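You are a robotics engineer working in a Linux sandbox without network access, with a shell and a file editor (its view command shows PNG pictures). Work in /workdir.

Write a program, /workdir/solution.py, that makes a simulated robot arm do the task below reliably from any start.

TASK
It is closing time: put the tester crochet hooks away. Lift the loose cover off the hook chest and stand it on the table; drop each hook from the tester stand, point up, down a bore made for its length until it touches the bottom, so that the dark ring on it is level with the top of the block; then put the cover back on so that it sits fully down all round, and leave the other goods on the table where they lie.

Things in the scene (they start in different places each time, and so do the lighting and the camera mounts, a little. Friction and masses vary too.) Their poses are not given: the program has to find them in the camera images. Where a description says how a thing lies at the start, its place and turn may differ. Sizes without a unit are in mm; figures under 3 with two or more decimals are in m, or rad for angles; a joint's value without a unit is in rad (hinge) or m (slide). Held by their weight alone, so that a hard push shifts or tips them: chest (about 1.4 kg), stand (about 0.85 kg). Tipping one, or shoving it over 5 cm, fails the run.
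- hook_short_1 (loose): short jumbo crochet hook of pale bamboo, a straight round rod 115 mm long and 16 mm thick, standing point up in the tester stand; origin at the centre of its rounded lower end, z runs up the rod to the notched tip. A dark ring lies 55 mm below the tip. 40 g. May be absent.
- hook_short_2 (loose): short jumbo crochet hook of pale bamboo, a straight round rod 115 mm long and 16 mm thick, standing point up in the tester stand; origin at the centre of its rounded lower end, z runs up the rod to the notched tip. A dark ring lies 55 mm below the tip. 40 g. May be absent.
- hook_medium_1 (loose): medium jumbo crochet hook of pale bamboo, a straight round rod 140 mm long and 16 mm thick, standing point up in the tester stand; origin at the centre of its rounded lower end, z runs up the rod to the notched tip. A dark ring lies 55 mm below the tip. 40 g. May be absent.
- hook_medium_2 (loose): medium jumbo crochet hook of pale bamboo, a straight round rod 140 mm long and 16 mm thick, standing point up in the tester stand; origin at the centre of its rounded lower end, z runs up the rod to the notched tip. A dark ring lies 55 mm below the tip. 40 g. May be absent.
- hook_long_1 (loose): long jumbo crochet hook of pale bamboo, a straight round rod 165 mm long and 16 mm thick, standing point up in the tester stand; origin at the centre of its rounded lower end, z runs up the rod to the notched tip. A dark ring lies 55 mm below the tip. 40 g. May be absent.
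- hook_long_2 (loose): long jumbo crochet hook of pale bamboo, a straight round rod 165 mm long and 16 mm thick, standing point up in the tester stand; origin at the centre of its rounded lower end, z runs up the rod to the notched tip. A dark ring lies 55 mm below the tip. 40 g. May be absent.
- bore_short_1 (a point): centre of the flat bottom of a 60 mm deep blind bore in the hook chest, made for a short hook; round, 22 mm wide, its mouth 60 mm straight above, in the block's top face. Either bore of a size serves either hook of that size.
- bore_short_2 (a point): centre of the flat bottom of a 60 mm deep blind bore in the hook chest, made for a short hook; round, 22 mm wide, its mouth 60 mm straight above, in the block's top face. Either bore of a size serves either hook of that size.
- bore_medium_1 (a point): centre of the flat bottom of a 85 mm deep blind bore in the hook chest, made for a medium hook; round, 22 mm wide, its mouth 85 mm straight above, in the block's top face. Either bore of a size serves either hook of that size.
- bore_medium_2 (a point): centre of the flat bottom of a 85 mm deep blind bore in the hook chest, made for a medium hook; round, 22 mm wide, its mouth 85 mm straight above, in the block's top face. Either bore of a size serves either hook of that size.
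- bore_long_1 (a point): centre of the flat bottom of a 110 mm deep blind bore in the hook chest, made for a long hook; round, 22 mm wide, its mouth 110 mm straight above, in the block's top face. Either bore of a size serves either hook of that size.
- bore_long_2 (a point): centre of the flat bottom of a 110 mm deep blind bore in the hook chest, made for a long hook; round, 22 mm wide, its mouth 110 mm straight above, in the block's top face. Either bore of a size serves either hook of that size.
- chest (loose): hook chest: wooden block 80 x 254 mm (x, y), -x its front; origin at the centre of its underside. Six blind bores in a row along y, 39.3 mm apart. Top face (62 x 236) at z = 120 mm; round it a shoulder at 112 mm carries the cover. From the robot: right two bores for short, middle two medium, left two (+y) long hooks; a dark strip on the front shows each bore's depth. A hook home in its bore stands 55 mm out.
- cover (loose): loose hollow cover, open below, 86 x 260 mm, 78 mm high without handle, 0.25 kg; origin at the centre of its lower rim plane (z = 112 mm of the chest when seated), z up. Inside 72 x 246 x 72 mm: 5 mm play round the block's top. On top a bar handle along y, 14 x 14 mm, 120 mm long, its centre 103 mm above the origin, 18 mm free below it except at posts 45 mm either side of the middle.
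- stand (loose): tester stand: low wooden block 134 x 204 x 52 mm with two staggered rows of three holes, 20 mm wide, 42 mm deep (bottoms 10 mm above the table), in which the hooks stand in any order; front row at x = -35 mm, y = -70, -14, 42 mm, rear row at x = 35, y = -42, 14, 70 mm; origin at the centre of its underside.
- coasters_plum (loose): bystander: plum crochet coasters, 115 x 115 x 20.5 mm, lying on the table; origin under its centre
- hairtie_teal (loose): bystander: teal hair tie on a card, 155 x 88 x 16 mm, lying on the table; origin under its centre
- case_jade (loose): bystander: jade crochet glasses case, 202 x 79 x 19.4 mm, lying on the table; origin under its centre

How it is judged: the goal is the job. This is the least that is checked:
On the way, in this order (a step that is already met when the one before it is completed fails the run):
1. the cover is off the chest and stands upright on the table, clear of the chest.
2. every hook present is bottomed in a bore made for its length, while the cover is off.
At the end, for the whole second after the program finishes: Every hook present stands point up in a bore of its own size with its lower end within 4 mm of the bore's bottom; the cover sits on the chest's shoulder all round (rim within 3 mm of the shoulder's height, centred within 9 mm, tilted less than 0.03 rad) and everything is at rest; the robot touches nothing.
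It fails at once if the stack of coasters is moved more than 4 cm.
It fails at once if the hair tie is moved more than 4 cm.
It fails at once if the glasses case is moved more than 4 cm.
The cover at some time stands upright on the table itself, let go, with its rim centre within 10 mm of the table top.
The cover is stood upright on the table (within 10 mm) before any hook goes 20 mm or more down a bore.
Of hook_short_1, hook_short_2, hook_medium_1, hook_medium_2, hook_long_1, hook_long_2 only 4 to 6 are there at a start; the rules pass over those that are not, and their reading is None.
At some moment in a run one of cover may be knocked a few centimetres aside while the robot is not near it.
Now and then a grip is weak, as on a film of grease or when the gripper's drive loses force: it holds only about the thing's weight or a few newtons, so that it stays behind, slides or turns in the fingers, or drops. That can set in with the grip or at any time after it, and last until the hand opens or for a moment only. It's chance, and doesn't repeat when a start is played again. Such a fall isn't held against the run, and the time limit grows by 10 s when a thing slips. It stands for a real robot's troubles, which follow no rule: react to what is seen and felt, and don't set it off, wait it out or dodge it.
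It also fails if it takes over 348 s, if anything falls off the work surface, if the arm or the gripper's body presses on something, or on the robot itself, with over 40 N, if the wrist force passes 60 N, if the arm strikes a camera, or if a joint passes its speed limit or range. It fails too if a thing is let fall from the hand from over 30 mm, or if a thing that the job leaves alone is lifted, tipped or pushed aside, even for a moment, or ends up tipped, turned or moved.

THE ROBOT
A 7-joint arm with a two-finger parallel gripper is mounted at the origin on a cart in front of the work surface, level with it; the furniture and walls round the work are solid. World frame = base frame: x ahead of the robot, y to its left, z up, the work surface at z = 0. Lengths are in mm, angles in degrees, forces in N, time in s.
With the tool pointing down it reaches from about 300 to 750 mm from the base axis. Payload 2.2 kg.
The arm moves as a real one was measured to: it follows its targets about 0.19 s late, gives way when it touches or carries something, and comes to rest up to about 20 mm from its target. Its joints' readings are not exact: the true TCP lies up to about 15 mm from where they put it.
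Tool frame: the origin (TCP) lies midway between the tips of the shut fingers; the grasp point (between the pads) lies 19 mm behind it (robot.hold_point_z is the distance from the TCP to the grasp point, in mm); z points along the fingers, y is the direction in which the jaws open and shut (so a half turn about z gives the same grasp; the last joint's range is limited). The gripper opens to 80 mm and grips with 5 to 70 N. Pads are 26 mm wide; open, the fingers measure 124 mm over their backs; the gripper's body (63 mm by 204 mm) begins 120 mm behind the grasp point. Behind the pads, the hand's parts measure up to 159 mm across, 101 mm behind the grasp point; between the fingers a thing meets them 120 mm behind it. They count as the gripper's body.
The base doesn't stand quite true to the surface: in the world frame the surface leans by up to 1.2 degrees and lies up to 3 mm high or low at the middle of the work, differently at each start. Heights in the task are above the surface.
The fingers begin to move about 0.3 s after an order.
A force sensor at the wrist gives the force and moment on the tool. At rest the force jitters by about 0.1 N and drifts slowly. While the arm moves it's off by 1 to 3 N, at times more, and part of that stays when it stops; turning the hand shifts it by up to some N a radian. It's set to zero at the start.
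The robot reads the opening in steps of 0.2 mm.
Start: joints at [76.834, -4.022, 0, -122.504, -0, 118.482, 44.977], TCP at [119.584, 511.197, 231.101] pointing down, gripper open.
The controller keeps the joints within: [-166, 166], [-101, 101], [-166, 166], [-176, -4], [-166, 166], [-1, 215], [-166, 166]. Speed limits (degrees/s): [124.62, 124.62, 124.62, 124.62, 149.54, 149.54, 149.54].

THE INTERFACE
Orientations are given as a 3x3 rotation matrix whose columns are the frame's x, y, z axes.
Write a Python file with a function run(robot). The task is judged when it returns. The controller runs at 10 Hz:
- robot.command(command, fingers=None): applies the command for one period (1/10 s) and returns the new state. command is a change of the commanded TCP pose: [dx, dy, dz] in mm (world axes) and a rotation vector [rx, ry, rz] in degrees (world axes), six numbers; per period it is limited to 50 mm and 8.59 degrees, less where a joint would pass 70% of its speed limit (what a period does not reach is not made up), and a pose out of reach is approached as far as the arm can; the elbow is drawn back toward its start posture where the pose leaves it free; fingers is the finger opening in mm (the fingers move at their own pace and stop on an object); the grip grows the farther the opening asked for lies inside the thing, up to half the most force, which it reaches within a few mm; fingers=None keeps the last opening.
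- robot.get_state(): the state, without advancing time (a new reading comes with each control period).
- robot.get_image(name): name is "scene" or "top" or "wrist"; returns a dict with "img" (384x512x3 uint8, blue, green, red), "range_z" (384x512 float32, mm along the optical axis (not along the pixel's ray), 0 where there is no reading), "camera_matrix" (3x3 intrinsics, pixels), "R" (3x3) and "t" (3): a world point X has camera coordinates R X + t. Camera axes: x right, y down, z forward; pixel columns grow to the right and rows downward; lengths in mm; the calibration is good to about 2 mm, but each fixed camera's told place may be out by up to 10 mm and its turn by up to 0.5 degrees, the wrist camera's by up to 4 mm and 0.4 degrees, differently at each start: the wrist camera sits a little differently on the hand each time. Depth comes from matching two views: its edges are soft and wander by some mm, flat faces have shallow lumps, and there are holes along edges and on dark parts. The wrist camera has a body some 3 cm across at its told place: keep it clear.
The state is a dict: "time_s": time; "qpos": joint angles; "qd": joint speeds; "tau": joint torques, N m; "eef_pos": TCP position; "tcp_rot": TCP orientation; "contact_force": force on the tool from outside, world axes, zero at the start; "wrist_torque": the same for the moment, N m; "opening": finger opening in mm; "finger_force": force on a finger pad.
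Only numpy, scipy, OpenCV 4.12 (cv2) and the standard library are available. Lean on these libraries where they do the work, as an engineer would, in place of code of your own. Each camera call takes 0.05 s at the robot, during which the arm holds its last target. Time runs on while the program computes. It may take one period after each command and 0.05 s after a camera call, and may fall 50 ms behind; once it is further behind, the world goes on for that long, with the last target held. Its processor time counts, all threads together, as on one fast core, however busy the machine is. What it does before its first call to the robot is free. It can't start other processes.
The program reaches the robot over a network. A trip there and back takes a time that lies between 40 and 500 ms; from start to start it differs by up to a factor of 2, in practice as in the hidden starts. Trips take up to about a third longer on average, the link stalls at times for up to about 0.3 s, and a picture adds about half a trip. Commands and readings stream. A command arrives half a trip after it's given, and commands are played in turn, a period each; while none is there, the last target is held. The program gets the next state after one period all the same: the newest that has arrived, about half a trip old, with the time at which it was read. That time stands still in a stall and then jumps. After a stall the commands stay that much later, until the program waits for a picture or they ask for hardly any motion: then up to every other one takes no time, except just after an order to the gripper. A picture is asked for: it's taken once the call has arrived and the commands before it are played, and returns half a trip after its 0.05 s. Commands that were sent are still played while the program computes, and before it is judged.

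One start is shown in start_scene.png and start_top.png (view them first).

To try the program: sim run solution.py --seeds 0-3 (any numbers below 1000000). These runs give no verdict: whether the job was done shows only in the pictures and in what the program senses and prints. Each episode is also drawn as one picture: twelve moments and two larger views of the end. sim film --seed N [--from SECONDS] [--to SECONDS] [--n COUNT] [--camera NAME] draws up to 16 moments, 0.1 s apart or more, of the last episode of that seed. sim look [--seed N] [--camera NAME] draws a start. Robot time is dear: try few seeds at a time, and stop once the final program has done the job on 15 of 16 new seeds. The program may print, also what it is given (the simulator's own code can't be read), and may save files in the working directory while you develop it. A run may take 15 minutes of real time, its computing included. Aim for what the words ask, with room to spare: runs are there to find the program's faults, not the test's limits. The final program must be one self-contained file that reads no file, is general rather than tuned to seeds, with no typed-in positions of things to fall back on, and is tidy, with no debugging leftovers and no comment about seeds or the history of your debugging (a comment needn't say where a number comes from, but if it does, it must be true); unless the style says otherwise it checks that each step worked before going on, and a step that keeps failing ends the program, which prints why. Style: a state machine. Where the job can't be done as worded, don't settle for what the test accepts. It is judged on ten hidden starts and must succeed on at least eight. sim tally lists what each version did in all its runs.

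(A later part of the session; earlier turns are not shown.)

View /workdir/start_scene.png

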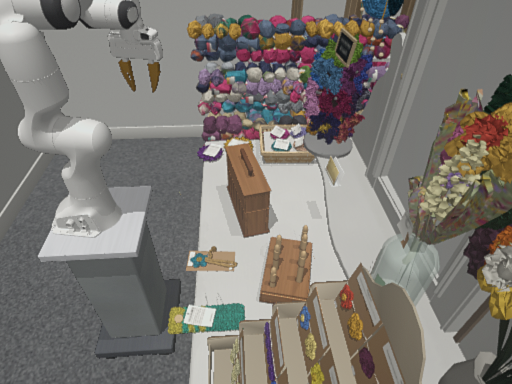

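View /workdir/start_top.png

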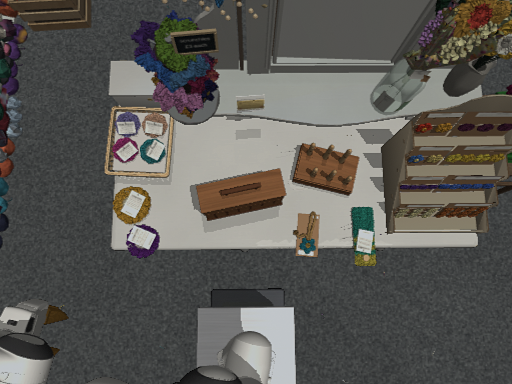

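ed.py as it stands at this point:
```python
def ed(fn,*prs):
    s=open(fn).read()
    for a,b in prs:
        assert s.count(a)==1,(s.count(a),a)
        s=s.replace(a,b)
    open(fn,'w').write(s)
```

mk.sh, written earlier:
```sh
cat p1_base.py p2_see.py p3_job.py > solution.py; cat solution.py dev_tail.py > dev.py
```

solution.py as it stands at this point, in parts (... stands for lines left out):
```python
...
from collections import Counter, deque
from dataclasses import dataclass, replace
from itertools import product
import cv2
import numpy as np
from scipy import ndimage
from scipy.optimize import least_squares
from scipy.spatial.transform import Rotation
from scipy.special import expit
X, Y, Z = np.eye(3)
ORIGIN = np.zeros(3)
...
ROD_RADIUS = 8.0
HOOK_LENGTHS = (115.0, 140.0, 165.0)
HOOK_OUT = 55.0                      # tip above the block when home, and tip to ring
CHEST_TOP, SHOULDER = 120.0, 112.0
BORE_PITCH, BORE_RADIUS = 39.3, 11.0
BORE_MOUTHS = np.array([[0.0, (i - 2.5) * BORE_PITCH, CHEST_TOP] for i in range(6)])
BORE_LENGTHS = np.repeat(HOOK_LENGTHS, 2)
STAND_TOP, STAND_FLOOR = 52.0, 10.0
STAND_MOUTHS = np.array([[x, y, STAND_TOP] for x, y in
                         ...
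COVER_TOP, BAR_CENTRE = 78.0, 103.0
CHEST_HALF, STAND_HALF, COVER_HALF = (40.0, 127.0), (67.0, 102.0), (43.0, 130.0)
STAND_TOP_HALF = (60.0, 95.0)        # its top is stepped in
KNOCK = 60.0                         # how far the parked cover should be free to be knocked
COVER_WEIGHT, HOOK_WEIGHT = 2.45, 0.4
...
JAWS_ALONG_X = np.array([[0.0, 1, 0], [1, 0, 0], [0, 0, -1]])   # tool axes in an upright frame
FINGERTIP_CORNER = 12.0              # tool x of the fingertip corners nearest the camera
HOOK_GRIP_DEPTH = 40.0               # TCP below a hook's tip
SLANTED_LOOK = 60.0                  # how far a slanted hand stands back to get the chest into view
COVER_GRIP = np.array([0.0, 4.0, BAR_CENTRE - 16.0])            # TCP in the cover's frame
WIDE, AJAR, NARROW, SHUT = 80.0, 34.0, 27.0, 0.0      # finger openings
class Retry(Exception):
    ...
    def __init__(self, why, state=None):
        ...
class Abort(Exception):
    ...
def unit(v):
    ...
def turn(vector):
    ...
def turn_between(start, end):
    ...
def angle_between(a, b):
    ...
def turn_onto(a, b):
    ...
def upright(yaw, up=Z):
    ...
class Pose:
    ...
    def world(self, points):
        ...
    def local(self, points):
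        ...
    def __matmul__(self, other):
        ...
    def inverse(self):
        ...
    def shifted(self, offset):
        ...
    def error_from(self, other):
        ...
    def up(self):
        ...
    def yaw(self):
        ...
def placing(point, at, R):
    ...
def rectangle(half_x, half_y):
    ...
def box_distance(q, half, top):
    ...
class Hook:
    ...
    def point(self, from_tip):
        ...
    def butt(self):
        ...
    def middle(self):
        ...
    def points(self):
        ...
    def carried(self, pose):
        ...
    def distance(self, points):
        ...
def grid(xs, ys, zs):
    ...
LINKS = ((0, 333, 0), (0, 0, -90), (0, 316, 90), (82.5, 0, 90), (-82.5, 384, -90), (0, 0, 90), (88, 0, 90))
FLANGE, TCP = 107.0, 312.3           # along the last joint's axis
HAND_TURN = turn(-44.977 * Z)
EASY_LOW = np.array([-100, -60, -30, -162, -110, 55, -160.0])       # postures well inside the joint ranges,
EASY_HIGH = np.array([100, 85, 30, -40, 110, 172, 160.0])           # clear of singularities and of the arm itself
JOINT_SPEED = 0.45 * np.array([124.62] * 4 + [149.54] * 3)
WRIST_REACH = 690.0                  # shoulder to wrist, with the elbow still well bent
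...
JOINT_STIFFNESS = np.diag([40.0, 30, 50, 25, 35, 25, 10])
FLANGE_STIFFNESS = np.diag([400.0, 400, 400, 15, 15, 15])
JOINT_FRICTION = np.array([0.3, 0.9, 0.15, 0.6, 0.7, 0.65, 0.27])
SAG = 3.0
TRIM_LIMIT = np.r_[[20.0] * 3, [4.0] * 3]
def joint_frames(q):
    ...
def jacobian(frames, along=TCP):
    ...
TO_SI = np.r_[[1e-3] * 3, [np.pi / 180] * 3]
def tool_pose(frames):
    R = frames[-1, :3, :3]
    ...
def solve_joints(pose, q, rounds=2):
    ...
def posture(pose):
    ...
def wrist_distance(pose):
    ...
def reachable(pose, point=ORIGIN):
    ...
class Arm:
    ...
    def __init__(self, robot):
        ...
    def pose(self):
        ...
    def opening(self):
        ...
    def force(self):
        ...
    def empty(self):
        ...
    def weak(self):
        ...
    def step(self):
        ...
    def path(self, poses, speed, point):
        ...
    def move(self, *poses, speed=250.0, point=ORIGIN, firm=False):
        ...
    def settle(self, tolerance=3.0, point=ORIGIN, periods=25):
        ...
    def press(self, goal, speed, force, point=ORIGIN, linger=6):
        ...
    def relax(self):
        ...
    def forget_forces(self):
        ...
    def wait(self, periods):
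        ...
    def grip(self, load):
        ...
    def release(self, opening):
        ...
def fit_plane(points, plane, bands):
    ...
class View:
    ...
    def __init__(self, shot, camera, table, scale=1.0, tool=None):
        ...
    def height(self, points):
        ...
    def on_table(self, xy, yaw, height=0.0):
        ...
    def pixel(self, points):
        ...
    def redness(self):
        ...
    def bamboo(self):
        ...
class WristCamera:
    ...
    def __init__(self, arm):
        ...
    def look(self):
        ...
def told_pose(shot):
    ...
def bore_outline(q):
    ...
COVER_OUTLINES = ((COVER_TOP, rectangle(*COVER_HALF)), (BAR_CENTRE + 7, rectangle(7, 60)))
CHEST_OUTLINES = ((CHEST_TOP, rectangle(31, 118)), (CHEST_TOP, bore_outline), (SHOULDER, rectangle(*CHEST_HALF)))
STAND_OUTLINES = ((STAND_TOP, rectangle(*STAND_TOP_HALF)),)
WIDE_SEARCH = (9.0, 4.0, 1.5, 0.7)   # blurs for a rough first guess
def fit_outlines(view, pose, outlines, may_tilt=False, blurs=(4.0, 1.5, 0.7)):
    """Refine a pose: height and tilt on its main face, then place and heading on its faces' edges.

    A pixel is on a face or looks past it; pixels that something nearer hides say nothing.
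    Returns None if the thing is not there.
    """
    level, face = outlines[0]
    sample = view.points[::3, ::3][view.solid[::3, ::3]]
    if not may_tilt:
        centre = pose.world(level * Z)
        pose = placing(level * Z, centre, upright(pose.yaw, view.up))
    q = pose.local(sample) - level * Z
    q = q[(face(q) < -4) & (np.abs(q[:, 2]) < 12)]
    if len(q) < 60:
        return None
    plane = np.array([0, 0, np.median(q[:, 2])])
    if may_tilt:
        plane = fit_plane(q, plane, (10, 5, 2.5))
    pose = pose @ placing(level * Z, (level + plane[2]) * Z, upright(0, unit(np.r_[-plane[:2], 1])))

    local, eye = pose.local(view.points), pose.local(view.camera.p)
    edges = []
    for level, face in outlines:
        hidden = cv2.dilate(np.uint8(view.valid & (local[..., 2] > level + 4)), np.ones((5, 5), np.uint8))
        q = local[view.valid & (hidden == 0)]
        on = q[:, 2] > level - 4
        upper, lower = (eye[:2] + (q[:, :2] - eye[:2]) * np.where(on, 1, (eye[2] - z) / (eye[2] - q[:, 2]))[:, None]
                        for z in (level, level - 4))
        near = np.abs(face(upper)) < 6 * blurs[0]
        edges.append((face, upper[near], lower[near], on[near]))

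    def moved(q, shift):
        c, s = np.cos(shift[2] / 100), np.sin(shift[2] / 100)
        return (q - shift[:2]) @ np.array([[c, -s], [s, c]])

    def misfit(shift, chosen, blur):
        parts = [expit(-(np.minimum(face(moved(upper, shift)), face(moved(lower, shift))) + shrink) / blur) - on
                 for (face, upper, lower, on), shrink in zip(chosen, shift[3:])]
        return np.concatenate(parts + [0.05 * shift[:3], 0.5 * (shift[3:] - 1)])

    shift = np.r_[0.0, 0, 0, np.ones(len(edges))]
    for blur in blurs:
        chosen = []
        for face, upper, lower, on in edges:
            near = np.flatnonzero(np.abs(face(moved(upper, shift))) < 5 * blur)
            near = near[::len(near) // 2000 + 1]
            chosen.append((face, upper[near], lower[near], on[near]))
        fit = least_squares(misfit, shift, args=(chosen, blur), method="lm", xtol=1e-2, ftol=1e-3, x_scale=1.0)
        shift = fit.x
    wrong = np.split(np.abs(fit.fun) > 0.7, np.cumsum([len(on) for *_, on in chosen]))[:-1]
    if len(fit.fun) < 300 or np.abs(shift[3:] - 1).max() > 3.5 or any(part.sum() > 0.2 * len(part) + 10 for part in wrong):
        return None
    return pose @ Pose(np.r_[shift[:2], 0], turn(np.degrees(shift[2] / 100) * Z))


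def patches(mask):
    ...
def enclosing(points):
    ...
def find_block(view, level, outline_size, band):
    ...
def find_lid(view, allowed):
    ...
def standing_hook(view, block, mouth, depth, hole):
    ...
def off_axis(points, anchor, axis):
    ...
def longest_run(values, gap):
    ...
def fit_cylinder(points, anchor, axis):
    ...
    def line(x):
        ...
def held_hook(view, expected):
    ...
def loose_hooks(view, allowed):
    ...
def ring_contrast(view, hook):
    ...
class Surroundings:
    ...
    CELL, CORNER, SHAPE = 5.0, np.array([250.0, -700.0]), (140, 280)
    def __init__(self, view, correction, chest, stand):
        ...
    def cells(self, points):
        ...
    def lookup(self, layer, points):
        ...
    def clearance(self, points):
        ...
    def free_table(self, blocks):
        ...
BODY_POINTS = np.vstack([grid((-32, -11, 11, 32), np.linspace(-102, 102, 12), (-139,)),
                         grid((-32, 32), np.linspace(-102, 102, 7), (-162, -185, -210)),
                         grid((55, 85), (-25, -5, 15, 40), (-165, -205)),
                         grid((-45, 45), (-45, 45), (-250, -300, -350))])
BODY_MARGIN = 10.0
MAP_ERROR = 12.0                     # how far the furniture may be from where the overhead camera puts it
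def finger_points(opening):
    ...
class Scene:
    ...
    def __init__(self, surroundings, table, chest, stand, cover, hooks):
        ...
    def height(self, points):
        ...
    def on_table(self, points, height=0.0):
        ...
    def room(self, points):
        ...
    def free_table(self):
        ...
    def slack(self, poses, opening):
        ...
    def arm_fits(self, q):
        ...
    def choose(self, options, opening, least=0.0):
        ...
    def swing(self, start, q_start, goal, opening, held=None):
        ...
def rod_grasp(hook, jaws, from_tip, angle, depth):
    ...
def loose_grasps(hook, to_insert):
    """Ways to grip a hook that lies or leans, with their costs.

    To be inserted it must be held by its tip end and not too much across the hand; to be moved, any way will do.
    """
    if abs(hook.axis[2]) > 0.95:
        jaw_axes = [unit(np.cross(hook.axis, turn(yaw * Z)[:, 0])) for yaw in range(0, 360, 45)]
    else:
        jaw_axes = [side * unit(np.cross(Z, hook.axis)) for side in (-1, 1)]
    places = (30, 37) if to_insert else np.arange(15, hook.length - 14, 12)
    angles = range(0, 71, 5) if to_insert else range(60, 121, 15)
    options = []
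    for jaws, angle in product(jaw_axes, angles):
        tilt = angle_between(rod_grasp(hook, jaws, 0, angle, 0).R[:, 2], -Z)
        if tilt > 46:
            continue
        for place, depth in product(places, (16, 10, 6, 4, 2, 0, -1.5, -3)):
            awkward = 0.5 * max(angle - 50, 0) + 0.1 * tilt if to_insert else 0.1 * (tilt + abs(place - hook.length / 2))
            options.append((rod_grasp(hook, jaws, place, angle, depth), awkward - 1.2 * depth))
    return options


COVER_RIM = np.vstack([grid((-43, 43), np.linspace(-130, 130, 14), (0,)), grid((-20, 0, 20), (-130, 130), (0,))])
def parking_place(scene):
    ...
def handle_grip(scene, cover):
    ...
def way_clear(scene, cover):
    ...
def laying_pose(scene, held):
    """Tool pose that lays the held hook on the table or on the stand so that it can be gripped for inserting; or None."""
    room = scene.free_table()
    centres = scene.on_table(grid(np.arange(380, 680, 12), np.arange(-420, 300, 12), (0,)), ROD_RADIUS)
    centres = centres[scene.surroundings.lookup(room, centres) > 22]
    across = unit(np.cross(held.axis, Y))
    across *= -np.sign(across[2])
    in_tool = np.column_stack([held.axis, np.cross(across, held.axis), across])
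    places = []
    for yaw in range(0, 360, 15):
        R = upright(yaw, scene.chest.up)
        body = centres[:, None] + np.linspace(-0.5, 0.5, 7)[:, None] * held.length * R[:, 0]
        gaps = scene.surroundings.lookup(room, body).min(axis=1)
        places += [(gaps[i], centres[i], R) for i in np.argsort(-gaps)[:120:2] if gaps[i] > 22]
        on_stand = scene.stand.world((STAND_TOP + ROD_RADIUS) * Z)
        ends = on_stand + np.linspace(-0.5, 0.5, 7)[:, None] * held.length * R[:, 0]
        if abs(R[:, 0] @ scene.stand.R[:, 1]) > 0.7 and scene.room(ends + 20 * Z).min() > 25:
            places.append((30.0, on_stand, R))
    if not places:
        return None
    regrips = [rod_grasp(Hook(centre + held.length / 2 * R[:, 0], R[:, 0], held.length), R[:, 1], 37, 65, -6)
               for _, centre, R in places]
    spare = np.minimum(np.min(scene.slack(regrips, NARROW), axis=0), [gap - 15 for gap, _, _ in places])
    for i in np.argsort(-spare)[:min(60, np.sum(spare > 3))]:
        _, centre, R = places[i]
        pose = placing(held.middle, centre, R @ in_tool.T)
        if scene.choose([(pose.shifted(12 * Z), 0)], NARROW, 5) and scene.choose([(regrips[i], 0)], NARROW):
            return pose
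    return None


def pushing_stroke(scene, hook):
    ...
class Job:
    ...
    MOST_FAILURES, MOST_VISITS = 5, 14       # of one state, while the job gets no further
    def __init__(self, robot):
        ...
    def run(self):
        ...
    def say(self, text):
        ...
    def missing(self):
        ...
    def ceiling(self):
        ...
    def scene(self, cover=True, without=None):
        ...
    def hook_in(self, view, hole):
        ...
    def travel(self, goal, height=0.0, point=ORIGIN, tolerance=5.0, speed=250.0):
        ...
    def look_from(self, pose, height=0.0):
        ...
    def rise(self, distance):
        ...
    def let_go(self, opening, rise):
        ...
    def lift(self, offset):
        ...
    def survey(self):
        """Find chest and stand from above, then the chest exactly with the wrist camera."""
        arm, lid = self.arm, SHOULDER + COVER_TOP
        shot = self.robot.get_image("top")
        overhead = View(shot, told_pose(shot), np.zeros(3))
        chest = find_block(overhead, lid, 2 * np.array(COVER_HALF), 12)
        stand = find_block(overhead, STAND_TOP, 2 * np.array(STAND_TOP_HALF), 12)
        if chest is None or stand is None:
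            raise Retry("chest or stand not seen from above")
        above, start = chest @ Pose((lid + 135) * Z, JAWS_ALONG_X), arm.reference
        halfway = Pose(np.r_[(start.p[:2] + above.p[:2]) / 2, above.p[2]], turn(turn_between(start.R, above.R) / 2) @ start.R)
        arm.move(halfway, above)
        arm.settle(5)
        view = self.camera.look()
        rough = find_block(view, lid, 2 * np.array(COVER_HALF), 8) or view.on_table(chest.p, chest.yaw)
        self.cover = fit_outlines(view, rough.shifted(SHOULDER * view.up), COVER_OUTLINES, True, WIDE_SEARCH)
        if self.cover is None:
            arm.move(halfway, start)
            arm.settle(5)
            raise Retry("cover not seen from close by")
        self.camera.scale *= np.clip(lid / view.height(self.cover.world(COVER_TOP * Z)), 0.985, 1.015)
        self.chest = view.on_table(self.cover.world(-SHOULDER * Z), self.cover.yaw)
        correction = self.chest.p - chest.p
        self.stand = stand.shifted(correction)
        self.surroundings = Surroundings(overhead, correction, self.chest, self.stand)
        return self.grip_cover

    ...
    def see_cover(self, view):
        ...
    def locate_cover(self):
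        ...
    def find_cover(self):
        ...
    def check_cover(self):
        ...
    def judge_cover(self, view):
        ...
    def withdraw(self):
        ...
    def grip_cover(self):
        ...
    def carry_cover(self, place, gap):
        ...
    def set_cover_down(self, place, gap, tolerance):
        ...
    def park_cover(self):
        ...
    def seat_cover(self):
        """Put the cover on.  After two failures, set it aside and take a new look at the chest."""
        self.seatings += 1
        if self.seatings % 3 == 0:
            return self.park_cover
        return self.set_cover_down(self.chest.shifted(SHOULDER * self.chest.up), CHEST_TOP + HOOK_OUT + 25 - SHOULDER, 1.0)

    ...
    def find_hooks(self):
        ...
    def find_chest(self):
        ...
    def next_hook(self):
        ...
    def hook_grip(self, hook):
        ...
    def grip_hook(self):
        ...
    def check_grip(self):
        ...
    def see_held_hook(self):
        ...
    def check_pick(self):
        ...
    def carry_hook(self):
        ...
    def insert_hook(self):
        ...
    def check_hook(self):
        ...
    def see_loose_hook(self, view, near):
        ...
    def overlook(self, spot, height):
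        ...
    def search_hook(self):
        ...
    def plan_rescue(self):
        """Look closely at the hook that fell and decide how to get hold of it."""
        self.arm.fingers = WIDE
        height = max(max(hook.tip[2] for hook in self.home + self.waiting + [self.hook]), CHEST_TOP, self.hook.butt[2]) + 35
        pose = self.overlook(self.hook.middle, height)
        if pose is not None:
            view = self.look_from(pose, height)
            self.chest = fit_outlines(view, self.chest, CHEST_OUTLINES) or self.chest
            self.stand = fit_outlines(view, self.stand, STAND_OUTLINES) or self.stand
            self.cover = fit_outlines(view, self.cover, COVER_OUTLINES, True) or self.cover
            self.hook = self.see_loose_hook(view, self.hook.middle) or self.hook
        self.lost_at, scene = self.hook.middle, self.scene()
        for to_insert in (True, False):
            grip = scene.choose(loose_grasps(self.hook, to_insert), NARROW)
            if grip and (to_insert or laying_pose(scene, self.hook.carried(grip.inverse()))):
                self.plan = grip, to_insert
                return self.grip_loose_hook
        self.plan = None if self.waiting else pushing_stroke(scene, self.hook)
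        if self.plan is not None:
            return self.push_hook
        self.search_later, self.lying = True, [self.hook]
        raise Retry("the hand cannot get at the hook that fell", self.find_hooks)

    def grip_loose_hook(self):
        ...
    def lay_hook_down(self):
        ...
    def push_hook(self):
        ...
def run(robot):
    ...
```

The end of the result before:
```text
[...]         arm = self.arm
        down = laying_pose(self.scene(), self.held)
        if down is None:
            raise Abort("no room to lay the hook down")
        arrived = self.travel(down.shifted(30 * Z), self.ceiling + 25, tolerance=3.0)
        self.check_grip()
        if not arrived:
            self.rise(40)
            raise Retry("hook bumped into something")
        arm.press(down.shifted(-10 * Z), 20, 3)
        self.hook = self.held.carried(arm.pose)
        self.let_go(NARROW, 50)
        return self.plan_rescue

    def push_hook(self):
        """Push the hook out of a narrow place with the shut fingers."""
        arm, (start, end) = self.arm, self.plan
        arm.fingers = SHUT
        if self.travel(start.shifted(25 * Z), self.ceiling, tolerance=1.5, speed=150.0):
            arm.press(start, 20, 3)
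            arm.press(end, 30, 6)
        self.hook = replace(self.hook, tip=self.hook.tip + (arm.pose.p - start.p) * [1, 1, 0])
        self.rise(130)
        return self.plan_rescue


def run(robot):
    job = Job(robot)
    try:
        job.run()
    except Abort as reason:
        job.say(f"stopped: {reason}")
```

```bash
cd /workdir && python3 - <<'E'
from ed import ed
ed('p2_see.py',("""    if len(fit.fun) < 300 or np.abs(shift[3:] - 1).max() > 3.5 or any(part.sum() > 0.2 * len(part) + 10 for part in wrong):
""","""    if (len(fit.fun) < 300 or np.abs(shift[3:] - 1).max() > 3.5
            or any(part.sum() > 0.2 * len(part) + 10 for part in wrong)):
"""))
ed('p25_plan.py',("""            awkward = 0.5 * max(angle - 50, 0) + 0.1 * tilt if to_insert else 0.1 * (tilt + abs(place - hook.length / 2))
""","""            awkward = 0.1 * tilt + (0.5 * max(angle - 50, 0) if to_insert else 0.1 * abs(place - hook.length / 2))
"""),("""Tool pose that lays the held hook on the table or on the stand so that it can be gripped for inserting; or None.""","""Tool pose that lays the held hook on the table or the stand where it can be gripped for inserting; or None."""))
ed('p3_job.py',("""        halfway = Pose(np.r_[(start.p[:2] + above.p[:2]) / 2, above.p[2]], turn(turn_between(start.R, above.R) / 2) @ start.R)
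""","""        halfway = Pose(np.r_[(start.p[:2] + above.p[:2]) / 2, above.p[2]],
                       turn(turn_between(start.R, above.R) / 2) @ start.R)
"""),("""        return self.set_cover_down(self.chest.shifted(SHOULDER * self.chest.up), CHEST_TOP + HOOK_OUT + 25 - SHOULDER, 1.0)
""","""        seat = self.chest.shifted(SHOULDER * self.chest.up)
        return self.set_cover_down(seat, CHEST_TOP + HOOK_OUT + 25 - SHOULDER, 1.0)
"""),("""        height = max(max(hook.tip[2] for hook in self.home + self.waiting + [self.hook]), CHEST_TOP, self.hook.butt[2]) + 35
""","""        tips = [hook.tip[2] for hook in self.home + self.waiting + [self.hook]]
        height = max(*tips, self.hook.butt[2], CHEST_TOP) + 35
"""))
E
sh mk.sh; awk 'length>120' solution.py
python3 - <<'E'
import ast,re,collections
s=open('/workdir/solution.py').read()
t=ast.parse(s)
names=set()
for n in ast.walk(t):
    if isinstance(n,(ast.FunctionDef,ast.ClassDef)): names.add(n.name)
    if isinstance(n,ast.Name) and isinstance(n.ctx,ast.Store): names.add(n.id)
    if isinstance(n,ast.Attribute) and isinstance(n.ctx,ast.Store): names.add(n.attr)
    if isinstance(n,ast.alias): names.add(n.asname or n.name)
print([n for n in names if len(re.findall(r'\b'+n+r'\b',s))<2])
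E
grep -n "\.depth" solution.py
sim run solution.py --seeds 100-103
```

```text
['__matmul__']
439:        self.depth, self.valid = depth, depth > 0
seed 100: ran (54.68 s, 0.47 s of it while the program computed)
  peaks (forces smoothed over 0.04 s; joint_speed as a share of its limit): {'wrist_N': 6.37, 'joint_speed': 0.27}
  printed:
    [ 39.8 s] 165 mm hook is in bore 5, 54.6 mm out
    [ 48.1 s] grip_hook: hook slipped
    [ 53.3 s] carry_hook: no room for the hand at the bore
    [ 53.3 s] stopped: no room to lay the hook down
seed 101: ran (36.33 s, 0.75 s of it while the program computed)
  peaks (forces smoothed over 0.04 s; joint_speed as a share of its limit): {'wrist_N': 3.78, 'joint_speed': 0.33}
  printed:
    [ 30.2 s] grip_hook: hook slipped
    [ 35.0 s] carry_hook: no room for the hand at the bore
    [ 35.0 s] stopped: no room to lay the hook down
seed 102: ran (33.23 s, 0.61 s of it while the program computed)
  peaks (forces smoothed over 0.04 s; joint_speed as a share of its limit): {'wrist_N': 4.46, 'joint_speed': 0.32}
  printed:
    [ 31.9 s] carry_hook: no room for the hand at the bore
    [ 31.9 s] stopped: no room to lay the hook down
seed 103: ran (129.89 s, 0.7 s of it while the program computed)
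  peaks (forces smoothed over 0.04 s; joint_speed as a share of its limit): {'wrist_N': 8.72, 'joint_speed': 0.38}
  printed:
    [ 39.4 s] 165 mm hook is in bore 6, 54.4 mm out
    [ 57.2 s] 165 mm hook is in bore 5, 54.4 mm out
    [ 74.5 s] 140 mm hook is in bore 4, 54.6 mm out
    [ 89.7 s] 115 mm hook is in bore 2, 54.7 mm out
    [104.9 s] 115 mm hook is in bore 1, 54.6 mm out
    [126.9 s] done: 5 hooks put away; the cover's rim is within 0.0 mm of the shoulder's height, 1.9 mm off centre
seed 100 drawn, picture: /workdir/pics/film_47_100.png
seed 101 drawn, picture: /workdir/pics/film_47_101.png
seed 102 drawn, picture: /workdir/pics/film_47_102.png
seed 103 drawn, picture: /workdir/pics/film_47_103.png
4 run
```

View /workdir/pics/film_47_102.png

```bash
cd /workdir && cat dev_tail.py off.py; cat > dbg_tail.py <<'E'

_choose = Scene.choose
def choose(self, options, opening, least=0.0):
    r = _choose(self, options, opening, least)
    if r is None and options and len(options) < 30:
        import pickle
        pickle.dump(dict(options=[(p.p,p.R,c) for p,c in options], hooks=[(h.tip,h.axis,h.length) for h in self.hooks], sur=self.surroundings.__dict__, table=self.table, boxes=[(p.p,p.R,h,t) for p,h,t in self.boxes]), open('d/choose.pkl','wb'))
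        f,b = self.slack([p for p,c in options], opening)
        print('fingers', f.round(1), 'body', b.round(1), [None if posture(p) is None else (posture(p).round(0).tolist(), self.arm_fits(posture(p))) for p,c in options])
    return r
Scene.choose = choose
E
cat solution.py dbg_tail.py > x3.py; sim run x3.py --seeds 102
```

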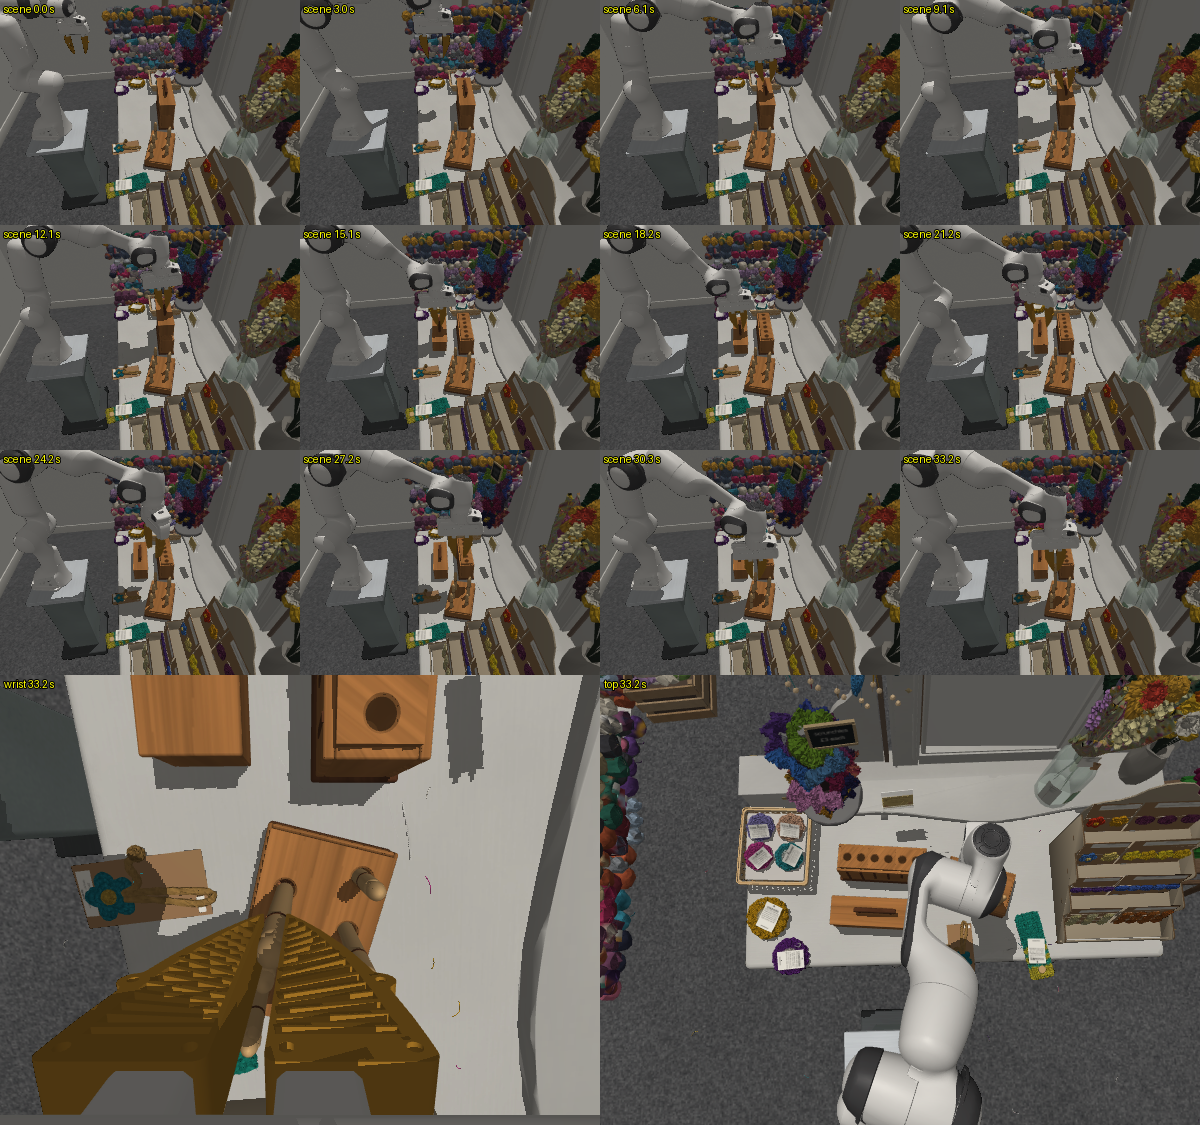

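```text


_run = run
def run(robot):
    import pickle, traceback, time, io, builtins
    np.set_printoptions(precision=2, suppress=True, linewidth=200)
    rec = {'shots': [], 'log': [], 'views': []}
    J = {}
    oi = Job.__init__
    def init(self, r):
        J['j'] = self; oi(self, r)
    Job.__init__ = init
    os_ = Arm.step
    def step(self):
        if self.state['time_s'] > 340: raise Abort('dev time')
        os_(self); rec['log'].append((self.reference.p, self.reference.R, self.state, self.trim.copy(), self.fingers))
    Arm.step = step
    class W:
        hold_point_z = robot.hold_point_z
        def get_state(s): return robot.get_state()
        def command(s, *a, **k): return robot.command(*a, **k)
        def get_image(s, n):
            f = robot.get_image(n); j = J['j']
            import sys
            fr = sys._getframe(1); names = []
            while fr and len(names) < 4: names.append(fr.f_code.co_name); fr = fr.f_back
            pp = lambda o: None if o is None else (o.p, o.R)
            cam = getattr(j, 'camera', None)
            rec['shots'].append(dict(f, name=n, s=robot.get_state(), who=names, chest=pp(getattr(j, 'chest', None)), stand=pp(getattr(j, 'stand', None)), cover=pp(getattr(j, 'cover', None)),
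                 held=getattr(j,'held',None) and (j.held.tip,j.held.axis,j.held.length), rods=[(h.tip,h.axis,h.length) for h in getattr(j,'waiting',[])+getattr(j,'home',[])], length=getattr(getattr(j, 'hook', None), 'length', None), cam=cam and (pp(cam.told_mount), pp(cam.mount), cam.scale, cam.table)))
            return f
    try:
        _run(W())
    except Exception:
        print(traceback.format_exc())
    name = 'd/run_%d.pkl' % (time.time() * 1000 % 1e8)
    print(name)
    import gzip
    for f in rec['shots']: f['range_z'] = f['range_z'].astype(np.float16)
    S = rec['shots']; rec['shots'] = S[:55]
    pickle.dump(rec, open(name, 'wb'))
    if len(S) > 55: pickle.dump(S[55:115], open(name + '2', 'wb'))
    g = None; ev = []; ng = 0; pf = 80
    for p, R, s, tr, fg in rec['log']:
        if fg != 0: g = None
        elif g is None and s['finger_force'] > 1: g = s['time_s']; ng += 1; w = False
        elif g is not None and not w and s['finger_force'] < 15 and s['time_s'] > g + .15: w = True; ev.append((round(g), round(s['time_s'] - g, 1), round(s['finger_force'], 1)))
    print('grips', ng, 'weak (t, delay, N)', ev)
import os;os.environ['OPENBLAS_NUM_THREADS']='1'
import pickle,glob,time,sys
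from solution import *
np.set_printoptions(precision=2,suppress=True,linewidth=200)
class FR:
    def __init__(s,f):s.f=f
    def get_image(s,n):return s.f
class FA: pass
def mkview(f):
    c=WristCamera.__new__(WristCamera);a=FA();a.robot=FR(f);a.opening=f['s']['opening'];c.arm=a
    c.told_mount=Pose(*f['cam'][0]);c.mount=Pose(*f['cam'][1]);c.scale=f['cam'][2];c.table=f['cam'][3]
    return c.look()
def load(n=None):
    p=sorted(glob.glob('d/run_*.pkl'),key=os.path.getmtime)[-1] if n is None else glob.glob('d/run_*%s.pkl'%n)[0]
    r=pickle.load(open(p,'rb'))
    if os.path.exists(p+'2'):r['shots']+=pickle.load(open(p+'2','rb'))
    for f in r['shots']:f['range_z']=f['range_z'].astype(np.float32)
    return r
seed 102: ran (33.35 s, 1.07 s of it while the program computed)
  peaks (forces smoothed over 0.04 s; joint_speed as a share of its limit): {'wrist_N': 4.61, 'joint_speed': 0.32}
  printed:
    fingers [ 17.7  17.7  17.7  11.5   1.5  -7.1 -11.6  -9.6 -10.9  -4.5] body [-27. -27. -27. -27. -27. -27. -27. -27. -27. -27.] [([11.0, 25.0, -0.0, -97.0, -1.0, 122.0, 62.0], np.False_), ([11.0, 25.0, -0.0, -97.0, -1.0, 123.0, 47.0], np.False_), ([11.0, 24.0, -0.0, -98.0, -1.0, 123.0, 32.0], np.False_), ([11.0, 24.0, -0.0, -98.0, -1.0, 123.0, 17.0], np.False_), ([11.0, 24.0, -0.0, -98.0, -1.0, 124.0, 3.0], np.False_), ([11.0, 24.0, -0.0, -99.0, -1.0, 124.0, -12.0], np.False_), ([11.0, 24.0, -0.0, -99.0, -1.0, 125.0, -28.0], np.False_), ([11.0, 23.0, -0.0, -99.0, -1.0, 125.0, -43.0], np.False_), ([11.0, 23.0, -0.0, -100.0, -1.0, 125.0, -58.0], np.False_), ([10.0, 23.0, -0.0, -100.0, -1.0, 125.0, -73.0], np.False_)]
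    fingers [17.7 17.7 17.7 17.7 17.7 16.6  8.1  6.4  6.9  7. ] body [-23.7 -27.  -27.  -27.  -27.  -16.3 -27.  -27.  -27.  -27. ] [([7.0, 23.0, -0.0, -100.0, -1.0, 124.0, 59.0], np.True_), ([7.0, 23.0, -0.0, -100.0, -1.0, 124.0, 44.0], np.True_), ([7.0, 23.0, -0.0, -100.0, -1.0, 124.0, 29.0], np.True_), ([7.0, 23.0, -0.0, -101.0, -1.0, 124.0, 14.0], np.True_), ([7.0, 22.0, -0.0, -101.0, -1.0, 125.0, -1.0], np.True_), ([7.0, 22.0, -0.0, -101.0, -1.0, 125.0, -16.0], np.True_), ([7.0, 22.0, -0.0, -102.0, -1.0, 126.0, -31.0], np.True_), ([7.0, 22.0, -0.0, -102.0, -1.0, 126.0, -46.0], np.True_), ([7.0, 22.0, -0.0, -102.0, -1.0, 126.0, -61.0], np.True_), ([7.0, 22.0, -0.0, -103.0, -1.0, 126.0, -77.0], np.True_)]
    [ 31.4 s] carry_hook: no room for the hand at the bore
    fingers [31.] body [-59.3] [([-47.0, 59.0, 1.0, -98.0, 46.0, 75.0, -119.0], np.True_)]
    fingers [-50.] body [-59.6] [None]
    fingers [-50.] body [-55.] [([53.0, 66.0, -1.0, -84.0, -41.0, 67.0, -154.0], np.True_)]
    fingers [-50.] body [-55.] [([54.0, 68.0, -1.0, -78.0, -40.0, 64.0, -156.0], np.True_)]
    fingers [33.2] body [-59.2] [None]
    fingers [21.2] body [-55.] [([51.0, 63.0, -1.0, -89.0, -42.0, 70.0, -153.0], np.True_)]
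    fingers [17.3] body [-55.] [([49.0, 61.0, -1.0, -94.0, -43.0, 73.0, -151.0], np.True_)]
    fingers [25.2] body [-59.3] [([-46.0, 58.0, 1.0, -100.0, 47.0, 76.0, -120.0], np.True_)]
    fingers [-50.] body [-58.] [([62.0, 53.0, -4.0, -115.0, -89.0, 92.0, -146.0], np.True_)]
    fingers [-50.] body [-54.6] [None]
    fingers [-50.] body [-54.1] [None]
    fingers [27.3] body [-59.6] [None]
    fingers [41.1] body [-59.8] [([-24.0, 46.0, 1.0, -146.0, 97.0, 89.0, -148.0], np.True_)]
    fingers [10.8] body [-58.8] [([-42.0, 71.0, 1.0, -72.0, 39.0, 61.0, -113.0], np.False_)]
    fingers [43.] body [-59.6] [None]
    fingers [38.5] body [-59.2] [None]
    fingers [-50.] body [-58.] [([64.0, 54.0, -4.0, -114.0, -87.0, 92.0, -147.0], np.True_)]
    fingers [27.7] body [-59.2] [None]
    fingers [15.2] body [-55.] [([48.0, 59.0, -1.0, -98.0, -44.0, 75.0, -150.0], np.True_)]
    fingers [30.8] body [-59.8] [None]
    fingers [-50.] body [-59.2] [None]
    fingers [31.] body [-59.3] [([-46.0, 57.0, 1.0, -104.0, 46.0, 78.0, -122.0], np.True_)]
    fingers [-50.] body [-54.2] [None]
    fingers [33.3] body [-59.2] [None]
    fingers [-50.] body [-55.] [([54.0, 71.0, -1.0, -72.0, -41.0, 62.0, -158.0], np.True_)]
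    fingers [-50.] body [-54.1] [None]
    fingers [42.1] body [-59.8] [([-21.0, 46.0, 1.0, -146.0, 99.0, 88.0, -149.0], np.True_)]
    fingers [33.] body [-59.3] [([-48.0, 61.0, 1.0, -94.0, 46.0, 74.0, -118.0], np.True_)]
    fingers [-50.] body [-54.5] [None]
    fingers [40.7] body [-59.6] [None]
    fingers [28.8] body [-59.6] [None]
    fingers [31.2] body [-59.6] [None]
    fingers [41.2] body [-55.7] [([57.0, 57.0, -2.0, -104.0, -50.0, 79.0, -149.0], np.True_)]
    fingers [30.4] body [-55.7] [([47.0, 50.0, -2.0, -122.0, -59.0, 87.0, -141.0], np.True_)]
    fingers [-50.] body [-55.7] [([57.0, 58.0, -2.0, -102.0, -49.0, 78.0, -150.0], np.True_)]
    fingers [-50.] body [-55.] [None]
    fingers [41.7] body [-59.8] [None]
    fingers [43.5] body [-59.8] [None]
    fingers [-50.] body [-59.6] [None]
    fingers [31.6] body [-59.8] [None]
    fingers [-50.] body [-54.5] [None]
    fingers [-50.] body [-55.7] [([59.0, 60.0, -2.0, -97.0, -48.0, 76.0, -151.0], np.True_)]
    fingers [-50.] body [-55.7] [([60.0, 61.0, -2.0, -95.0, -48.0, 74.0, -152.0], np.True_)]
    fingers [29.6] body [-59.2] [None]
    fingers [-50.] body [-59.2] [None]
    fingers [18.8] body [-58.7] [None]
    fingers [33.6] body [-55.7] [([50.0, 52.0, -2.0, -117.0, -56.0, 85.0, -144.0], np.True_)]
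    fingers [28.3] body [-55.7] [([45.0, 49.0, -2.0, -125.0, -61.0, 89.0, -140.0], np.True_)]
    fingers [32.8] body [-59.7] [([-51.0, 51.0, 2.0, -118.0, 56.0, 86.0, -127.0], np.True_)]
    fingers [42.5] body [-59.8] [None]
    fingers [21.] body [-59.7] [([-44.0, 49.0, 2.0, -127.0, 63.0, 90.0, -132.0], np.True_)]
    fingers [41.8] body [-59.7] [([-54.0, 53.0, 2.0, -113.0, 53.0, 83.0, -125.0], np.True_)]
    fingers [48.8] body [-59.7] [([-55.0, 54.0, 2.0, -111.0, 53.0, 82.0, -124.0], np.True_)]
    fingers [23.8] body [-59.7] [([-40.0, 48.0, 2.0, -131.0, 67.0, 91.0, -134.0], np.True_)]
    fingers [19.7] body [-58.8] [([-41.0, 67.0, 1.0, -80.0, 39.0, 65.0, -115.0], np.False_)]
    fingers [22.7] body [-59.7] [([-41.0, 48.0, 2.0, -129.0, 66.0, 91.0, -133.0], np.True_)]
    fingers [22.1] body [-58.8] [([-43.0, 69.0, 1.0, -75.0, 38.0, 62.0, -114.0], np.False_)]
    fingers [20.2] body [-58.] [None]
    fingers [50.] body [-59.6] [None]
    fingers [-50.] body [-53.9] [None]
    [ 31.4 s] stopped: no room to lay the hook down
seed 102 drawn, picture: /workdir/pics/film_48_102.png
1 run
```

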